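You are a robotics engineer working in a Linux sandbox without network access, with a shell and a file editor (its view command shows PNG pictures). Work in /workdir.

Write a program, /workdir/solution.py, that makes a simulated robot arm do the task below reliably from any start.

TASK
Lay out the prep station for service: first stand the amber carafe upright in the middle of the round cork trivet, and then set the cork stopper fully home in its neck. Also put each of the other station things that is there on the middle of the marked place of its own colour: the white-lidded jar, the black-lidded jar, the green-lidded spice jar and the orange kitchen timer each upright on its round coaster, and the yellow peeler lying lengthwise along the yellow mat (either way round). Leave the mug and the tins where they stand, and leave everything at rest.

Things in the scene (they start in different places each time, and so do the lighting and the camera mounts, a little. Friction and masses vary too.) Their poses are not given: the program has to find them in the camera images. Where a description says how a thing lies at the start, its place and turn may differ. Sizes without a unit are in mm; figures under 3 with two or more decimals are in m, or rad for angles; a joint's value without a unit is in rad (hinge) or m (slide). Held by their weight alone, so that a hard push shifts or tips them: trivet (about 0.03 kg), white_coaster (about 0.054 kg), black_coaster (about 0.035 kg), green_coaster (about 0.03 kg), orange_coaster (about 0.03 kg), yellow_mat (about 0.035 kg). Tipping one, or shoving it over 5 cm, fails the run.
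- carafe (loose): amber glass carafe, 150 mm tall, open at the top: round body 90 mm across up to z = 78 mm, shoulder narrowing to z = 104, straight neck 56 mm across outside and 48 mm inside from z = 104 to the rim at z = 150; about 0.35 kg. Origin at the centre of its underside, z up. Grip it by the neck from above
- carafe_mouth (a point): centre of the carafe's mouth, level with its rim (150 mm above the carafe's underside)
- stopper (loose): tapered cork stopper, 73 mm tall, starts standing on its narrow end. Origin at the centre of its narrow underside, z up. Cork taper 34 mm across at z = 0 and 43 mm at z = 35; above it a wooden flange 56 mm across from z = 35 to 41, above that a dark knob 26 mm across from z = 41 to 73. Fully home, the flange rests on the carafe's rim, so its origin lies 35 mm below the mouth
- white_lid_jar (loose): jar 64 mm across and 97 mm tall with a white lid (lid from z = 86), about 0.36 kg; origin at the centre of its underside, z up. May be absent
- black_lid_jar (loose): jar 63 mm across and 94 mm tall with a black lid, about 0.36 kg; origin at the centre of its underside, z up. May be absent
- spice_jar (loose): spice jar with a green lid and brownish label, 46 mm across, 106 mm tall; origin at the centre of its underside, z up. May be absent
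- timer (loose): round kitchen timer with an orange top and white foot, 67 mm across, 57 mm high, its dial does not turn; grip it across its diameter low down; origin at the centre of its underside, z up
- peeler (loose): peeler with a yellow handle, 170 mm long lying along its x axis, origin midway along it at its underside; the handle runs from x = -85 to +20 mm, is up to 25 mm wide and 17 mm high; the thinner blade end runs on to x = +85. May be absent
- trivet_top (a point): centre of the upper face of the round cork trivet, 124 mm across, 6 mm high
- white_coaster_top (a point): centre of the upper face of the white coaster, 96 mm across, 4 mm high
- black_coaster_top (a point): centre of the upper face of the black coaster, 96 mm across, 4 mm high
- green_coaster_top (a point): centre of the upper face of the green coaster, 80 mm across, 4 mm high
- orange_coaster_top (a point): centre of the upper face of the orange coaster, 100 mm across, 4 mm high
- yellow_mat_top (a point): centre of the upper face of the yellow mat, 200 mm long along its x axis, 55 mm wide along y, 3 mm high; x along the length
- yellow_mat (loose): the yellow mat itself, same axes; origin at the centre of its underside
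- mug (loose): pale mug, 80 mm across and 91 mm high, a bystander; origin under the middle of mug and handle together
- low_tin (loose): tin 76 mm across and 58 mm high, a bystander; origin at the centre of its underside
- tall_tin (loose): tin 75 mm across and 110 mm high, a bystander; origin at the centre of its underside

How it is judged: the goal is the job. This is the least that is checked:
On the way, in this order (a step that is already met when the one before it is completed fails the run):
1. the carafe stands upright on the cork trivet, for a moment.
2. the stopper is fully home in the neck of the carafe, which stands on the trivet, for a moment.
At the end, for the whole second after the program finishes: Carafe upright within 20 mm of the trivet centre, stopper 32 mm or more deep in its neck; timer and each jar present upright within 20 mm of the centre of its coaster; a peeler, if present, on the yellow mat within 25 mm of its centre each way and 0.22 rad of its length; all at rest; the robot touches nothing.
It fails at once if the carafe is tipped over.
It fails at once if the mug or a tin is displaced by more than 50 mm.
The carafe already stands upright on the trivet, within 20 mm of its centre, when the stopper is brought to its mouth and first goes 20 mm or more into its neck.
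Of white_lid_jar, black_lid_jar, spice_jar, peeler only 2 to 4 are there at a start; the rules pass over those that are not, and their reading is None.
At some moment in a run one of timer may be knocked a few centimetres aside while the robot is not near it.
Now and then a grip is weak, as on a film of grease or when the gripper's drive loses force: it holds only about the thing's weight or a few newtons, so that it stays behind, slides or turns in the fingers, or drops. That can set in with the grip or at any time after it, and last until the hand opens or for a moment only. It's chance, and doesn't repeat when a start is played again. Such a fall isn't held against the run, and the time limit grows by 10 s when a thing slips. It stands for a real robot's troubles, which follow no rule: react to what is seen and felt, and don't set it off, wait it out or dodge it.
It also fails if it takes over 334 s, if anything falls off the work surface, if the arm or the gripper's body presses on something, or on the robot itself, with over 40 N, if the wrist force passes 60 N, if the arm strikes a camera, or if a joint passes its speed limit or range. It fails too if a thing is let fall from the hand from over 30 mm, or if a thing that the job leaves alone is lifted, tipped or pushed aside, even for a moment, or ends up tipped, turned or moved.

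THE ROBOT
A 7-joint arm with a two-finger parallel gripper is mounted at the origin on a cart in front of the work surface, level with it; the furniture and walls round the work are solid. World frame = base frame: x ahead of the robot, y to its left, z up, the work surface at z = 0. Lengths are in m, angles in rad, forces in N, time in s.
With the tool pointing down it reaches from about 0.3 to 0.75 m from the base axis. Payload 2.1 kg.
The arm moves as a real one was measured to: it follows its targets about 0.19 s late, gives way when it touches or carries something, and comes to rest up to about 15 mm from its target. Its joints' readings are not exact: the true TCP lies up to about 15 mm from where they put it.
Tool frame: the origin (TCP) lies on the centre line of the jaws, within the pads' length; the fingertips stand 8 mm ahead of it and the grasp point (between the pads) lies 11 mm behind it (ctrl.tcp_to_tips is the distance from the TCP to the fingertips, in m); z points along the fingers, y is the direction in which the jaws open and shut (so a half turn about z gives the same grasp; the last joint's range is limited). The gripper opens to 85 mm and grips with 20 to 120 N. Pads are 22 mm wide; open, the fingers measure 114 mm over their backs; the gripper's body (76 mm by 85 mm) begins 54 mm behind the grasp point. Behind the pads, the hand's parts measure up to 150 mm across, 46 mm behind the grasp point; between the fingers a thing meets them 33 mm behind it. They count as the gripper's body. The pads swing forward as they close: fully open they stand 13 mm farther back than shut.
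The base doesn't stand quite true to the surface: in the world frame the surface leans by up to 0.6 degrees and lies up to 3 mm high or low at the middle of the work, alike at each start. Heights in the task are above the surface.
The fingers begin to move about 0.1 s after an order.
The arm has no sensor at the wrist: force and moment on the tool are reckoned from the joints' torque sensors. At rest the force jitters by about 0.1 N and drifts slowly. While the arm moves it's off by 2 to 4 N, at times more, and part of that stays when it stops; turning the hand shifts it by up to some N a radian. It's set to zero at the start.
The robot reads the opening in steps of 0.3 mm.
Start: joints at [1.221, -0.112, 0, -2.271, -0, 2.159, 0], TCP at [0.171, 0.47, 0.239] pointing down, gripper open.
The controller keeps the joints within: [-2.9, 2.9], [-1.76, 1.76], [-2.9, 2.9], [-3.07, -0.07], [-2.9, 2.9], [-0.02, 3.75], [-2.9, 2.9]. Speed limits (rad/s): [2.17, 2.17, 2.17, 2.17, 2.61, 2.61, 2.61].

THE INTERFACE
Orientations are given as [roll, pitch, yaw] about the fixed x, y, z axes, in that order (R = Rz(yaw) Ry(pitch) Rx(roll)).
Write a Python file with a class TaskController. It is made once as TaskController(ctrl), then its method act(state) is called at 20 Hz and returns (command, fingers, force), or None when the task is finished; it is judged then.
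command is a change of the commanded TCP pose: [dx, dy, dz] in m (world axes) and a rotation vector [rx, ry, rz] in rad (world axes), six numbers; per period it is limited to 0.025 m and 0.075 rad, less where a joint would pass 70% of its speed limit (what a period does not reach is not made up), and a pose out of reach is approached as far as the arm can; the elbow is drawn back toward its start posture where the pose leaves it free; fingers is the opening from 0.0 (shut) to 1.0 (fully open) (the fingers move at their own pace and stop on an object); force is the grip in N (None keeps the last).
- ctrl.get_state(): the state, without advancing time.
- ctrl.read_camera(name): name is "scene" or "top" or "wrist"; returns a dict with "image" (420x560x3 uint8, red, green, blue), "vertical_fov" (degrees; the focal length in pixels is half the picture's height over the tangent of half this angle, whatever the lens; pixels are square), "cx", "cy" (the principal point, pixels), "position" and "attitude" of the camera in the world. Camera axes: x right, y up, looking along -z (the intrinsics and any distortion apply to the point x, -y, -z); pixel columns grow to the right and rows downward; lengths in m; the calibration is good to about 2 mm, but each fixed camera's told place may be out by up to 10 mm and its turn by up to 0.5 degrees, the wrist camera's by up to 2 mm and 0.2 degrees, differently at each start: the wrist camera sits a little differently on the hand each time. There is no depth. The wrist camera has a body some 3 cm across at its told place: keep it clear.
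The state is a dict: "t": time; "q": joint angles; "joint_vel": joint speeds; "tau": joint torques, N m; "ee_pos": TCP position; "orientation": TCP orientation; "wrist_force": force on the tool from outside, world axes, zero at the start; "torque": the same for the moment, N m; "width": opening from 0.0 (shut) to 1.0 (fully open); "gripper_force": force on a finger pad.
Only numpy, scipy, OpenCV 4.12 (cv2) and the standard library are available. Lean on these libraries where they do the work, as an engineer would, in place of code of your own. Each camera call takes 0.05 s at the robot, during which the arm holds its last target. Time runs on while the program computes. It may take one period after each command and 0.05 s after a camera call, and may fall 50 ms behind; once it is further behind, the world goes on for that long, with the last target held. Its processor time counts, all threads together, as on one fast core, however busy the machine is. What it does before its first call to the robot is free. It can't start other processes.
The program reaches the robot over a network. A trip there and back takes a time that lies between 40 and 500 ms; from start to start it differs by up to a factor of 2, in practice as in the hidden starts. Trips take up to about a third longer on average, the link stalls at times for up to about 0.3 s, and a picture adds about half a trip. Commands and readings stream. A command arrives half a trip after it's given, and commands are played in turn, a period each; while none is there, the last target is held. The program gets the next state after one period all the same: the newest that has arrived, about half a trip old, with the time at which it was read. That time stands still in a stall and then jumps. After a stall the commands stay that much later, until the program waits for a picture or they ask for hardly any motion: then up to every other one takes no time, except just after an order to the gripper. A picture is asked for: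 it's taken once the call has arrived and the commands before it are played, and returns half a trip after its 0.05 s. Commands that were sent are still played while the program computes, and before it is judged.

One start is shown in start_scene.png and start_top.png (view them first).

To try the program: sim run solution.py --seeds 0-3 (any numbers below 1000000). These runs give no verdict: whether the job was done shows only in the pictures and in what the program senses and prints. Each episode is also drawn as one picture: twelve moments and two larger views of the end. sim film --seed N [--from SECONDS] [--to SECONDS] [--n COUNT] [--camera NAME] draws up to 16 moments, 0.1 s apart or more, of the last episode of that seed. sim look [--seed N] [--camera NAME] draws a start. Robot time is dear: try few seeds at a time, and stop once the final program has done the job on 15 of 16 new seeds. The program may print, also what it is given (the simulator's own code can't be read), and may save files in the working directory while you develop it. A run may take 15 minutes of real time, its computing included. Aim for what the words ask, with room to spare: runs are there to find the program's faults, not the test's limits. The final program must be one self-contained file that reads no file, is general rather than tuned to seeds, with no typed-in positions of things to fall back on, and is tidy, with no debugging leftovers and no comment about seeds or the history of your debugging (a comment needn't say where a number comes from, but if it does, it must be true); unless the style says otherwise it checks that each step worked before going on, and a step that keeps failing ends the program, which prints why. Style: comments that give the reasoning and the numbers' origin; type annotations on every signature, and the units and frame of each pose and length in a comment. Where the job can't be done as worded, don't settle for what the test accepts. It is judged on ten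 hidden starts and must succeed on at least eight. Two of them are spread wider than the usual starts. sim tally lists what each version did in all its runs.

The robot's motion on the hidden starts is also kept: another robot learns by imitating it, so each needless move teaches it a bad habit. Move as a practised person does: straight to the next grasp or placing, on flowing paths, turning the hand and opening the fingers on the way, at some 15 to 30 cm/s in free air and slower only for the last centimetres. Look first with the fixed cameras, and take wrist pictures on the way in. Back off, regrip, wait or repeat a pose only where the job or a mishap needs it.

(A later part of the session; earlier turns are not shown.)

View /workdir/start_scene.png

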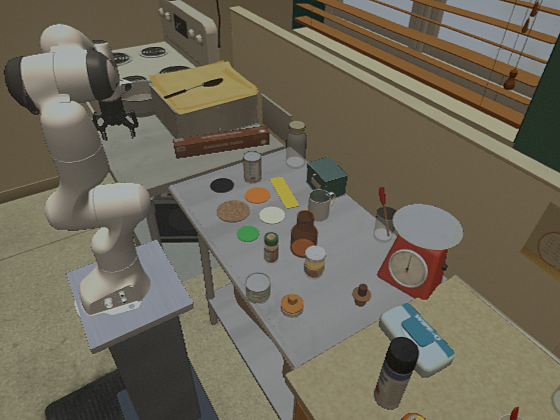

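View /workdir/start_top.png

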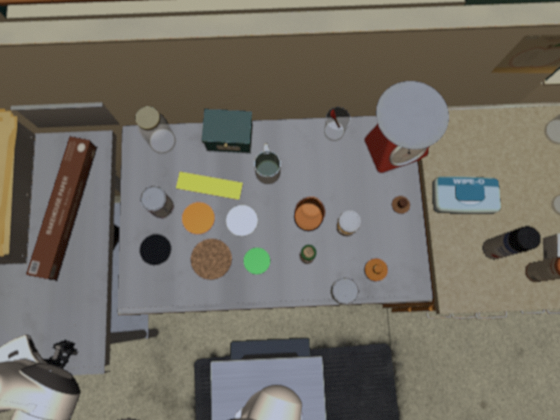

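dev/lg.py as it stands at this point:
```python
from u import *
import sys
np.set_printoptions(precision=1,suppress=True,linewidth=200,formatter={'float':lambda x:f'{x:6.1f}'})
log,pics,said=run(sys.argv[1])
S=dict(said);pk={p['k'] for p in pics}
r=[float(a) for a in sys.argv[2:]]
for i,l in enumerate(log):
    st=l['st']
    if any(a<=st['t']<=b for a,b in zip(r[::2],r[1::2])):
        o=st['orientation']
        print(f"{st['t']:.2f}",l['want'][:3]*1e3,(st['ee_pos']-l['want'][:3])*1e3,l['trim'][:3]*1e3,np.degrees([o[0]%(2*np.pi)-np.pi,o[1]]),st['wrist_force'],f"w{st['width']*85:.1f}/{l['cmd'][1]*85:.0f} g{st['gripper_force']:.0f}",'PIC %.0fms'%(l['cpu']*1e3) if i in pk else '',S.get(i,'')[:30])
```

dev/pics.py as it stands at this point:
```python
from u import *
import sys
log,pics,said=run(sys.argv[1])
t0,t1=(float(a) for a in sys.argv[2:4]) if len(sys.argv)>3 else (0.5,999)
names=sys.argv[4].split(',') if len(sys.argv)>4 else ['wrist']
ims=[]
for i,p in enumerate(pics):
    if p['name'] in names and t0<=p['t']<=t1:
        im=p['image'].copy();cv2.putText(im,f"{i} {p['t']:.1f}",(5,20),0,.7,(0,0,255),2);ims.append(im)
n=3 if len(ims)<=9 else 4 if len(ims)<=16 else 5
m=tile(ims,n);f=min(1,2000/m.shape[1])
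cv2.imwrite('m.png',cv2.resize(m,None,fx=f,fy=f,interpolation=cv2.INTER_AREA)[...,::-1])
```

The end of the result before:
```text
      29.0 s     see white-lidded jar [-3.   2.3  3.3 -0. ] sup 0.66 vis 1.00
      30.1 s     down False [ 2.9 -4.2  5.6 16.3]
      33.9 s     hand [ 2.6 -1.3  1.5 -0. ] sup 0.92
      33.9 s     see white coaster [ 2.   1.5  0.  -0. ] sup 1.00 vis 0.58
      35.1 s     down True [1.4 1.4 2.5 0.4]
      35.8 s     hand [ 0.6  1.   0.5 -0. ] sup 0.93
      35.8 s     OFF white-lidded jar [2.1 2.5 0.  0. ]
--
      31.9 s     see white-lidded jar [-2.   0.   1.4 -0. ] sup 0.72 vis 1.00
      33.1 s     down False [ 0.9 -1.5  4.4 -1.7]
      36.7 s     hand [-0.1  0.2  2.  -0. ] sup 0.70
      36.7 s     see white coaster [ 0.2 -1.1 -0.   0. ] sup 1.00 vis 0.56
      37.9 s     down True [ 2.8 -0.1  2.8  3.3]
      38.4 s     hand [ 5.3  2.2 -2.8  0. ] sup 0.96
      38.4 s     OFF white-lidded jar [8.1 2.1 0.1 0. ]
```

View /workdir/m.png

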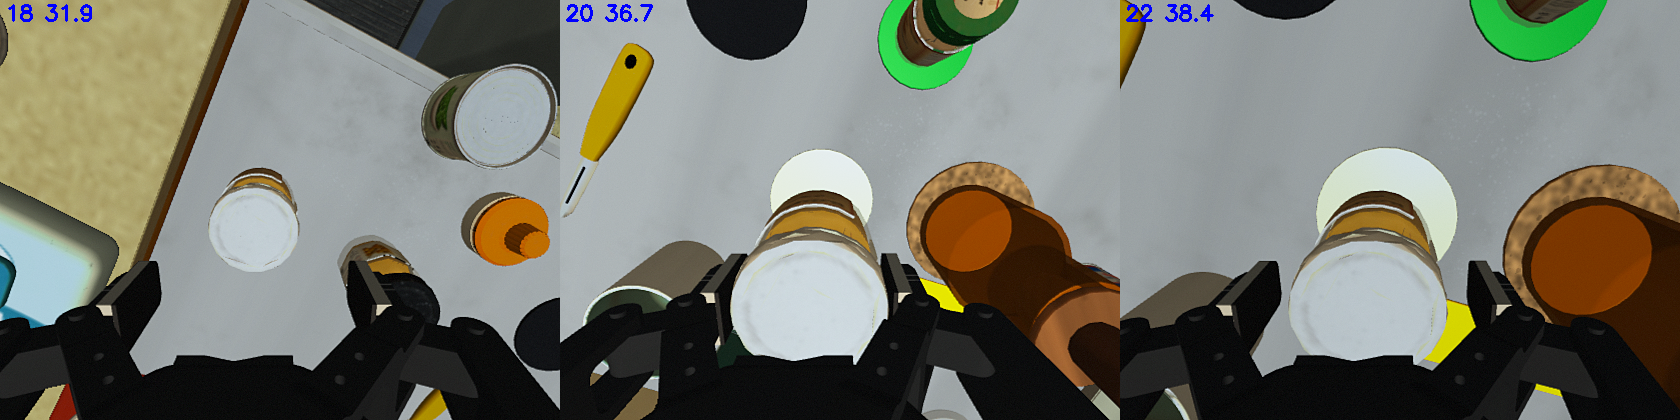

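```bash
cd /workdir/dev; python3 - <<'E'
open('weak.py','w').write(open('dbg.py').read()+'''
_B2=TaskController
class TaskController(_B2):
    def act(s,st):
        s.__dict__.setdefault('cnt',{}); n=None
        if s.load and s.load.thing.tries==1:
            n=s.load.thing.name; s.cnt[n]=c=s.cnt.get(n,0)+1
            a={'carafe':7,'stopper':3,'spice jar':22}.get(n,999)
            if a<c<a+6: st=dict(st,gripper_force=14.)
        r=super().act(st)
        if r and n in('black-lidded jar','peeler') and 22<c<28: r=(r[0],st['width']+.08,r[2])
        return r
''')
E
cd ..; sim run dev/weak.py --seeds 23 2>&1
```

```text
seed 23: ran (51.88 s, 0.97 s of it while the program computed)
  peaks (forces smoothed over 0.04 s; joint_speed as a share of its limit): {'wrist_N': 12.32, 'joint_speed': 0.35}
  printed:
    run 24
       0.0 s  to be placed: carafe, timer, stopper, black-lidded jar, spice jar, peeler
       4.9 s     see carafe [ 2.2  3.5  0.7 -0. ] sup 0.88 vis 1.00
       6.0 s     down False [ 1.9 -0.1  6.4  0.8]
       6.8 s  carafe: the grip has gone weak; setting it down to grip it anew
       8.6 s     down False [-3.6  1.9  6.8  3.1]
       9.1 s     hand NONE
       9.1 s     OFF carafe [ 155.  -114.6   -6.    -0. ]
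      11.5 s     see carafe [-2.5  1.5  0.4 -0. ] sup 0.82 vis 1.00
      12.6 s     down False [-0.7  0.4  6.3  0.9]
      13.3 s  carafe: the grip has gone weak; setting it down to grip it anew
      13.6 s     down False [ 0.  -0.2  2.  -0.4]
      13.9 s     hand [0.5 2.  1.5 0. ] sup 0.74
      13.9 s     OFF carafe [ 153.2 -110.8   -6.    -0. ]
      14.2 s     down False [-0.6 -2.3 -0.  -2.4]
      16.1 s     hand [0.2 1.2 1.5 0. ] sup 0.75
      16.1 s     see trivet [ 2.9 -1.8 -0.  -0. ] sup 0.97 vis 0.52
      17.4 s     down True [-1.4 -2.7 -1.5 -4.8]
      17.9 s     hand [-0.7 -2.   0.8 -0. ] sup 0.80
      17.9 s     OFF carafe [-2.1 -4.7  0.   0. ]
      17.9 s  the carafe is in place
      20.2 s     see stopper [ 0.  -2.2  0.5 -0. ] sup 0.95 vis 1.00
      21.2 s     down False [ 0.4  0.2  7.1 -3.2]
      21.9 s  stopper: the grip has gone weak; setting it down to grip it anew
      22.2 s     down False [ 0.4 -0.   2.8 -0.4]
      22.6 s     hand [ 2.5  1.7 -1.5  0. ] sup 0.79
      22.6 s     OFF stopper [  96.8 -260.2 -119.8    0. ]
      22.9 s     down False [-2.4 -2.5  0.8  3.9]
      25.2 s     hand [-0.5  0.6 -1.3  0. ] sup 0.83
      25.2 s     see carafe [ 0.1 -3.6  0.6 -0. ] sup 0.84 vis 0.58
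      27.5 s     down True [ 0.7  0.7 -0.8  7.8]
      28.0 s     hand [ 1.6 -0.2  0.1 -0. ] sup 0.78
      28.0 s     OFF stopper [2.3 0.5 0.  0. ]
      28.0 s  the stopper is in place
      30.4 s     see spice jar [ 0.  -0.7 -2.2  0. ] sup 0.89 vis 1.00
      31.5 s     down False [-1.3  1.2  6.7  0.2]
      33.1 s  spice jar: the grip has gone weak; setting it down to grip it anew
      34.1 s     down False [ -0.6   0.3   8.9 -13.2]
      34.4 s     hand [ 2.1  1.7 -0.1 -0. ] sup 0.88
      34.4 s     OFF spice jar [ -10.  -361.5   -3.9   -0. ]
      34.7 s     down False [-1.7 -3.4  0.6 -1.8]
      37.3 s     hand [ 0.   1.  -0.2 -0. ] sup 0.88
      37.3 s     see green coaster [ 1.2  1.  -0.  -0. ] sup 1.00 vis 0.64
      38.6 s     down True [2.5 0.4 1.  4.6]
      38.8 s  the timer has been knocked 58 mm aside
      39.1 s     hand [-0.7 -1.3  0.6 -0. ] sup 0.89
      39.1 s     OFF spice jar [ 1.7 -0.9  0.   0. ]
      39.1 s  the spice jar is in place
      41.4 s     see black-lidded jar [ 1.4 -0.5 -0.3 -0. ] sup 0.95 vis 1.00
      42.8 s     down False [ 0.2  2.4  6.4 -1.6]
      45.0 s  black-lidded jar: it slipped in the fingers
      47.1 s     see black-lidded jar NONE 0.09
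      47.1 s     see black-lidded jar NONE 0.11
      47.1 s  black-lidded jar: it is not where it was last seen
      50.0 s  giving up: the black-lidded jar is nowhere to be seen standing; it may have fallen over
seed 23 drawn, picture: /workdir/pics/film_52_23.png
1 run
```

```bash
cd /workdir; python3 dev/lg.py 24 6.5 9.3 43.3 45.5; python3 dev/pics.py 24 8 51 wrist
```

View /workdir/m.png

```text
6.54 [ 582.5 -116.9  137.5] [   2.3   -2.8   -4.8] [  -0.9   -1.0   -0.3] [   0.1    0.1] [  -0.5   -1.4    2.1] w55.2/0 g34  
6.59 [ 582.5 -116.9  141.6] [   2.3   -2.8   -9.0] [  -0.9   -1.0   -0.3] [   0.1    0.2] [  -0.4   -1.5    2.3] w55.2/0 g34  
6.62 [ 582.5 -116.9  147.5] [   2.3   -2.8  -14.9] [  -0.9   -1.0   -0.3] [   0.1    0.1] [  -0.4   -1.8    2.2] w55.2/0 g34  
6.69 [ 582.2 -116.7  154.9] [   2.5   -3.1  -22.3] [  -0.9   -1.0   -0.3] [   0.2    0.1] [  -0.2   -2.0    1.8] w55.2/0 g34  
6.74 [ 581.1 -115.9  163.4] [   3.7   -4.0  -30.7] [  -0.9   -1.0   -0.3] [   0.2    0.1] [   0.3   -1.8    0.8] w55.2/0 g34  
6.78 [ 578.8 -114.1  172.5] [   6.0   -5.7  -39.8] [  -0.9   -1.0   -0.3] [   0.2    0.1] [  -0.0   -2.3   -0.5] w55.2/0 g34  
6.84 [ 577.1 -112.9  172.5] [   7.7   -7.0  -39.7] [  -0.9   -1.0   -0.3] [   0.2    0.1] [  -0.4   -2.0   -3.2] w55.2/0 g14  carafe: the grip has gone weak
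6.88 [ 576.1 -112.2  172.5] [   8.4   -7.6  -39.6] [  -0.9   -1.0   -0.3] [   0.2    0.2] [  -0.4   -1.6   -4.3] w55.2/0 g14  
6.94 [ 575.9 -112.0  172.5] [   7.4   -7.3  -38.9] [  -0.9   -1.0   -0.3] [   0.4    0.3] [   0.3   -1.1   -5.3] w55.2/0 g14  
6.97 [ 575.9 -112.0  172.5] [   6.8   -7.1  -38.1] [  -0.9   -1.0   -0.3] [   0.5    0.3] [   0.2   -1.0   -5.6] w55.2/0 g14  
7.03 [ 575.9 -112.0  172.5] [   5.3   -6.3  -34.1] [  -0.9   -1.0   -0.3] [   0.8    0.5] [   0.2   -0.7   -6.8] w55.2/0 g14  
7.06 [ 575.9 -112.0  172.5] [   4.8   -5.9  -31.9] [  -0.9   -1.0   -0.3] [   0.8    0.5] [   0.2    0.3   -5.9] w55.2/0 g34  
7.06 [ 575.9 -112.0  172.5] [   4.8   -5.9  -31.9] [  -0.9   -1.0   -0.3] [   0.8    0.5] [   0.2    0.3   -5.9] w55.2/0 g34  
7.06 [ 575.9 -112.0  172.5] [   4.8   -5.9  -31.9] [  -0.9   -1.0   -0.3] [   0.8    0.5] [   0.2    0.3   -5.9] w55.2/0 g34  
7.06 [ 575.9 -112.0  172.5] [   4.8   -5.9  -31.9] [  -0.9   -1.0   -0.3] [   0.8    0.5] [   0.2    0.3   -5.9] w55.2/0 g34  
7.28 [ 575.9 -112.0  172.5] [   6.7   -2.9  -11.3] [  -0.9   -1.0   -0.3] [  -0.0    0.0] [   1.2   -0.4   -2.4] w55.2/0 g34  
7.33 [ 575.9 -112.0  172.5] [   7.1   -2.7   -8.8] [  -0.9   -1.0   -0.3] [  -0.2   -0.1] [   0.7    1.0   -2.8] w55.2/0 g34  
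7.38 [ 575.9 -112.0  172.5] [   7.1   -2.7   -8.0] [  -0.9   -1.0   -0.3] [  -0.2   -0.1] [   0.5    0.9   -3.0] w55.2/0 g34  
7.44 [ 575.9 -112.0  172.5] [   6.8   -2.8   -8.0] [  -0.9   -1.0   -0.3] [  -0.2   -0.1] [  -0.5   -0.4   -4.2] w55.2/0 g34  
7.49 [ 575.9 -112.0  172.5] [   6.2   -2.9   -8.6] [  -0.9   -1.0   -0.3] [  -0.2   -0.1] [   0.5   -0.1   -3.6] w55.2/0 g34  
7.54 [ 575.9 -112.0  172.5] [   5.7   -2.9   -9.1] [  -0.9   -1.0   -0.3] [  -0.1   -0.0] [  -0.3   -0.0   -4.5] w55.2/0 g34  
7.58 [ 575.9 -112.0  172.5] [   5.3   -2.9   -9.5] [  -0.9   -1.0   -0.3] [  -0.0   -0.0] [  -1.0    0.6   -4.1] w55.2/0 g34  
7.64 [ 575.9 -112.0  172.5] [   5.0   -2.8  -10.0] [  -0.9   -1.0   -0.3] [   0.0    0.0] [   0.1    0.4   -3.8] w55.2/0 g34  
7.68 [ 575.9 -112.0  172.5] [   4.9   -2.8  -10.2] [  -0.9   -1.0   -0.3] [   0.0    0.0] [   0.3    0.7   -2.7] w55.2/0 g34  
7.74 [ 575.9 -112.0  172.5] [   4.8   -2.8  -10.3] [  -0.9   -1.0   -0.3] [   0.0    0.0] [   0.2    1.0   -2.4] w55.2/0 g34  
7.79 [ 576.0 -112.1  166.0] [   4.6   -2.7   -4.0] [  -1.3   -0.7    0.6] [   0.1    0.0] [   0.2    0.9   -3.0] w55.2/0 g34  
7.83 [ 576.5 -112.5  158.3] [   4.0   -2.3    3.7] [  -1.7   -0.5    1.5] [   0.1    0.0] [   0.2    0.6   -2.9] w55.2/0 g34  
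7.88 [ 577.3 -113.1  151.5] [   3.2   -1.8   10.4] [  -2.2   -0.2    2.4] [   0.1    0.0] [   0.1    1.0   -2.5] w55.2/0 g34  
7.93 [ 578.1 -113.6  145.6] [   2.4   -1.2   16.1] [  -2.6    0.0    3.3] [   0.1    0.0] [  -0.0    1.2   -2.6] w55.2/0 g34  
7.99 [ 578.6 -114.0  140.7] [   1.9   -0.8   20.9] [  -3.0    0.3    4.2] [   0.1    0.0] [  -0.2    1.1   -2.5] w55.2/0 g34  
8.03 [ 578.8 -114.1  136.7] [   1.7   -0.7   24.8] [  -3.4    0.5    4.2] [   0.1    0.0] [  -0.2    0.4   -2.4] w55.2/0 g34  
8.08 [ 578.8 -114.1  133.8] [   1.6   -0.7   27.6] [  -3.7    0.8    4.2] [   0.1    0.1] [  -0.1    0.7   -3.0] w55.2/0 g34  
8.13 [ 578.8 -114.1  131.9] [   1.6   -0.7   29.4] [  -4.0    0.9    4.2] [   0.2    0.1] [  -0.2    0.6   -2.6] w55.2/0 g34  
8.18 [ 578.8 -114.1  130.7] [   1.6   -0.7   30.5] [  -4.2    1.0    4.2] [   0.2    0.0] [  -0.6    0.5   -2.7] w55.2/0 g34  
8.22 [ 578.8 -114.1  130.7] [   1.5   -0.5   30.4] [  -4.3    1.1    4.2] [   0.2    0.0] [   0.0    0.9   -2.7] w55.2/0 g34  
8.29 [ 578.8 -114.1  130.7] [   0.6    0.1   29.2] [  -4.4    1.1    4.2] [   0.3   -0.0] [   0.3   -0.5   -2.9] w55.2/0 g34  
8.34 [ 578.8 -114.1  130.7] [  -0.4    0.6   27.2] [  -4.4    1.1    4.2] [   0.4   -0.1] [  -0.8    1.1   -2.0] w55.2/0 g34  
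8.39 [ 578.8 -114.1  130.7] [  -1.2    1.1   24.0] [  -4.4    1.1    4.2] [   0.5   -0.1] [   0.1   -0.6   -4.1] w55.2/0 g34  
8.44 [ 578.8 -114.1  130.7] [  -2.0    1.4   20.0] [  -4.3    1.0    4.2] [   0.5   -0.1] [   0.8    1.7   -4.1] w55.2/0 g34  
8.49 [ 578.8 -114.1  130.7] [  -2.6    1.6   15.4] [  -4.1    0.8    4.2] [   0.6   -0.1] [   0.6    1.8   -4.4] w55.2/0 g34  
8.54 [ 578.8 -114.1  130.7] [  -3.2    1.8   10.6] [  -3.8    0.7    4.2] [   0.6   -0.0] [   0.5    0.8   -2.9] w55.2/0 g34  
8.58 [ 578.8 -114.1  130.7] [  -3.6    1.9    6.8] [  -3.4    0.5    4.2] [   0.6   -0.0] [  -0.8    2.0   -4.7] w55.2/77 g34     down False [-3.6  1.9  6.8 
8.63 [ 578.8 -114.1  130.7] [  -4.1    2.0    2.8] [  -3.1    0.3    4.1] [   0.7    0.0] [  -1.6    1.3   -5.0] w55.2/77 g34 PIC 22ms 
9.10 [ 578.8 -114.1  130.9] [  -1.6    0.3    2.1] [  -3.1    0.3    4.1] [   0.1   -0.1] [  -0.1    1.3   -0.0] w69.1/77 g0 PIC 63ms    OFF carafe [ 155.  -114.6  
43.33 [ 426.8 -151.7   81.7] [  -2.0   -0.3   -5.9] [  -2.6   -0.2   -2.2] [   0.2    0.4] [  -1.7   -1.8   -0.6] w61.8/0 g34  
43.39 [ 426.8 -151.7   85.8] [  -2.1   -0.3  -10.1] [  -2.6   -0.2   -2.2] [   0.2    0.4] [  -2.0   -1.7    0.1] w61.8/0 g34  
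43.44 [ 426.8 -151.7   91.6] [  -2.0   -0.3  -15.8] [  -2.6   -0.2   -2.2] [   0.2    0.4] [  -2.1   -1.8    0.4] w61.8/0 g34  
43.48 [ 427.1 -151.5   98.8] [  -2.4   -0.5  -23.0] [  -2.6   -0.2   -2.2] [   0.2    0.4] [  -2.0   -2.1    0.7] w61.8/0 g34  
43.54 [ 428.5 -150.9  107.1] [  -3.7   -1.1  -31.4] [  -2.6   -0.2   -2.2] [   0.2    0.3] [  -2.2   -2.0    1.2] w61.8/0 g34  
43.58 [ 431.4 -149.6  116.1] [  -6.6   -2.4  -40.3] [  -2.6   -0.2   -2.2] [   0.2    0.3] [  -2.6   -1.9    1.3] w61.8/0 g34  
43.64 [ 436.2 -147.4  125.0] [ -11.4   -4.6  -49.2] [  -2.6   -0.2   -2.2] [   0.2    0.3] [  -1.9   -2.2   -1.1] w61.8/0 g34  
43.68 [ 443.0 -144.2  133.3] [ -18.4   -7.6  -57.4] [  -2.6   -0.2   -2.2] [   0.3    0.4] [  -1.1   -2.3   -2.5] w61.8/0 g34  
43.74 [ 451.7 -140.1  140.6] [ -28.3  -11.1  -64.0] [  -2.6   -0.2   -2.2] [   0.5    0.6] [  -0.3   -1.7   -6.2] w61.8/0 g34  
43.78 [ 461.9 -135.1  146.3] [ -39.2  -15.4  -68.4] [  -2.6   -0.2   -2.2] [   0.7    0.8] [  -1.5   -0.6   -6.1] w61.8/0 g34  
43.84 [ 472.8 -129.2  150.4] [ -50.0  -20.4  -68.3] [  -2.6   -0.2   -2.2] [   1.0    1.0] [  -2.8   -2.2   -7.5] w61.8/0 g34  
43.88 [ 483.9 -122.8  152.9] [ -60.2  -26.2  -67.2] [  -2.6   -0.2   -2.2] [   1.1    1.1] [  -2.4   -1.4   -5.1] w61.8/0 g34  
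43.94 [ 494.4 -116.0  154.1] [ -66.6  -31.2  -58.6] [  -2.6   -0.2   -2.2] [   1.3    1.1] [  -0.6   -0.5   -4.5] w61.8/0 g34  
43.98 [ 504.3 -108.7  154.4] [ -72.5  -36.8  -51.5] [  -2.6   -0.2   -2.2] [   1.3    1.0] [  -3.5   -2.1   -3.2] w61.8/0 g34  
44.04 [ 513.6 -100.8  154.4] [ -74.3  -41.4  -40.3] [  -2.6   -0.2   -2.2] [   1.2    0.9] [  -2.7   -1.4   -3.6] w61.8/0 g34  
44.08 [ 522.1  -92.4  154.4] [ -77.7  -47.5  -33.9] [  -2.6   -0.2   -2.2] [   1.2    0.7] [  -0.7   -2.3   -2.3] w61.8/0 g34  
44.14 [ 529.9  -83.5  154.4] [ -73.9  -51.0  -22.3] [  -2.6   -0.2   -2.2] [   0.9    0.5] [  -0.9   -4.0   -3.1] w61.8/0 g34  
44.17 [ 537.0  -73.9  154.4] [ -76.4  -58.1  -18.4] [  -2.6   -0.2   -2.2] [   0.8    0.4] [  -1.8   -2.2   -2.5] w61.8/0 g34  
44.23 [ 543.4  -63.7  154.4] [ -71.9  -61.6  -10.7] [  -2.6   -0.2   -2.2] [   0.6    0.2] [  -1.3   -1.2   -3.9] w61.8/0 g34  
44.29 [ 549.1  -53.0  154.4] [ -65.2  -63.3   -4.7] [  -2.6   -0.2   -2.2] [   0.4   -0.1] [  -0.2   -1.9   -2.8] w61.8/0 g34  
44.33 [ 554.1  -41.7  154.4] [ -62.7  -68.2   -2.5] [  -2.6   -0.2   -2.2] [   0.3   -0.1] [  -0.9   -1.1   -3.0] w61.8/0 g34  
44.39 [ 558.5  -30.0  154.4] [ -56.9  -70.3   -1.3] [  -2.6   -0.2   -2.2] [   0.2   -0.2] [  -1.1   -0.6   -3.5] w61.8/0 g34  
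44.44 [ 562.3  -17.8  154.4] [ -52.5  -73.6   -1.4] [  -2.6   -0.2   -2.2] [   0.2   -0.2] [  -2.7   -2.3   -4.5] w61.8/0 g34  
44.49 [ 565.7   -5.9  154.4] [ -48.1  -76.3   -2.5] [  -2.6   -0.2   -2.2] [   0.3   -0.2] [   1.3   -1.2   -3.1] w61.8/0 g34  
44.53 [ 568.4    5.2  154.4] [ -44.7  -79.1   -3.7] [  -2.6   -0.2   -2.2] [   0.3   -0.1] [  -1.2   -0.6   -3.4] w61.8/0 g34  
44.59 [ 570.5   14.5  154.4] [ -39.0  -76.5   -5.5] [  -2.6   -0.2   -2.2] [   0.4   -0.1] [  -1.1   -2.5   -3.2] w61.8/0 g34  
44.63 [ 572.2   21.9  154.4] [ -35.6  -74.9   -6.8] [  -2.6   -0.2   -2.2] [   0.5   -0.0] [  -1.2   -2.3   -1.6] w64.3/0 g0  
44.69 [ 573.3   27.1  154.0] [ -29.6  -66.9   -6.9] [  -2.6   -0.2   -2.2] [   0.6   -0.1] [  -0.4   -0.0   -0.6] w68.4/0 g0  
44.73 [ 573.9   30.2  152.7] [ -25.5  -60.2   -5.0] [  -2.6   -0.2   -2.2] [   0.7   -0.2] [  -0.1   -2.3   -1.0] w68.8/0 g0  
44.78 [ 574.3   31.6  149.9] [ -20.9  -49.6   -1.2] [  -2.6   -0.2   -2.2] [   0.7   -0.2] [  -0.0   -1.9    0.5] w68.8/0 g0  
44.84 [ 574.3   32.0  145.5] [ -16.4  -35.9    4.3] [  -2.6   -0.2   -2.2] [   0.8   -0.3] [  -0.2   -0.8    0.1] w68.8/0 g0  
44.88 [ 574.3   32.0  139.7] [ -13.8  -26.5   10.9] [  -2.6   -0.2   -2.2] [   0.8   -0.3] [  -0.5   -0.3   -0.7] w66.3/0 g0  
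44.94 [ 574.3   32.0  132.9] [ -10.9  -15.0   18.5] [  -2.6   -0.2   -2.2] [   0.8   -0.3] [  -1.7    1.8   -0.6] w58.0/0 g0  
44.98 [ 574.3   32.0  132.9] [  -9.1   -8.4   18.8] [  -2.6   -0.2   -2.2] [   0.7   -0.4] [  -1.2    0.7    1.8] w52.1/0 g0  black-lidded jar: it slipped i
45.03 [ 574.3   32.0  132.9] [  -7.4   -2.5   18.7] [  -2.6   -0.2   -2.2] [   0.6   -0.4] [  -1.3    0.1    1.2] w44.5/0 g0  
45.09 [ 574.3   32.0  132.9] [  -6.3    1.5   17.8] [  -2.6   -0.2   -2.2] [   0.5   -0.3] [  -2.1    0.0   -0.2] w35.8/0 g0  
45.12 [ 574.3   32.0  132.9] [  -6.1    2.6   16.7] [  -2.6   -0.2   -2.2] [   0.5   -0.2] [  -0.5   -1.7   -0.1] w30.6/0 g0  
45.19 [ 574.3   32.0  132.9] [  -5.4    3.1   13.2] [  -2.6   -0.2   -2.2] [   0.4   -0.2] [   0.3   -2.5    1.2] w20.5/0 g0  
45.24 [ 574.3   32.0  132.9] [  -4.9    2.6    9.5] [  -2.6   -0.2   -2.2] [   0.4   -0.2] [  -1.7   -1.6    0.7] w13.2/0 g0  
45.28 [ 574.3   32.0  132.9] [  -4.7    2.1    6.4] [  -2.6   -0.2   -2.2] [   0.4   -0.1] [  -0.7   -0.2   -1.2] w6.9/0 g0  
45.33 [ 574.3   32.0  132.9] [  -4.7    1.4    2.9] [  -2.6   -0.2   -2.2] [   0.5    0.0] [  -0.7    0.1   -0.3] w0.7/0 g0  
45.38 [ 574.3   32.0  132.9] [  -4.7    0.9    0.7] [  -2.6   -0.2   -2.2] [   0.5    0.1] [  -1.4    0.5   -0.1] w0.0/84 g0  
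45.44 [ 574.3   32.0  132.9] [  -4.8    0.4   -1.7] [  -2.6   -0.2   -2.2] [   0.6    0.2] [  -0.9   -0.9   -1.4] w0.0/84 g0  
45.48 [ 574.3   32.0  132.9] [  -4.8    0.1   -2.4] [  -2.6   -0.2   -2.2] [   0.6    0.2] [   0.0   -0.9   -1.5] w0.0/84 g0
```

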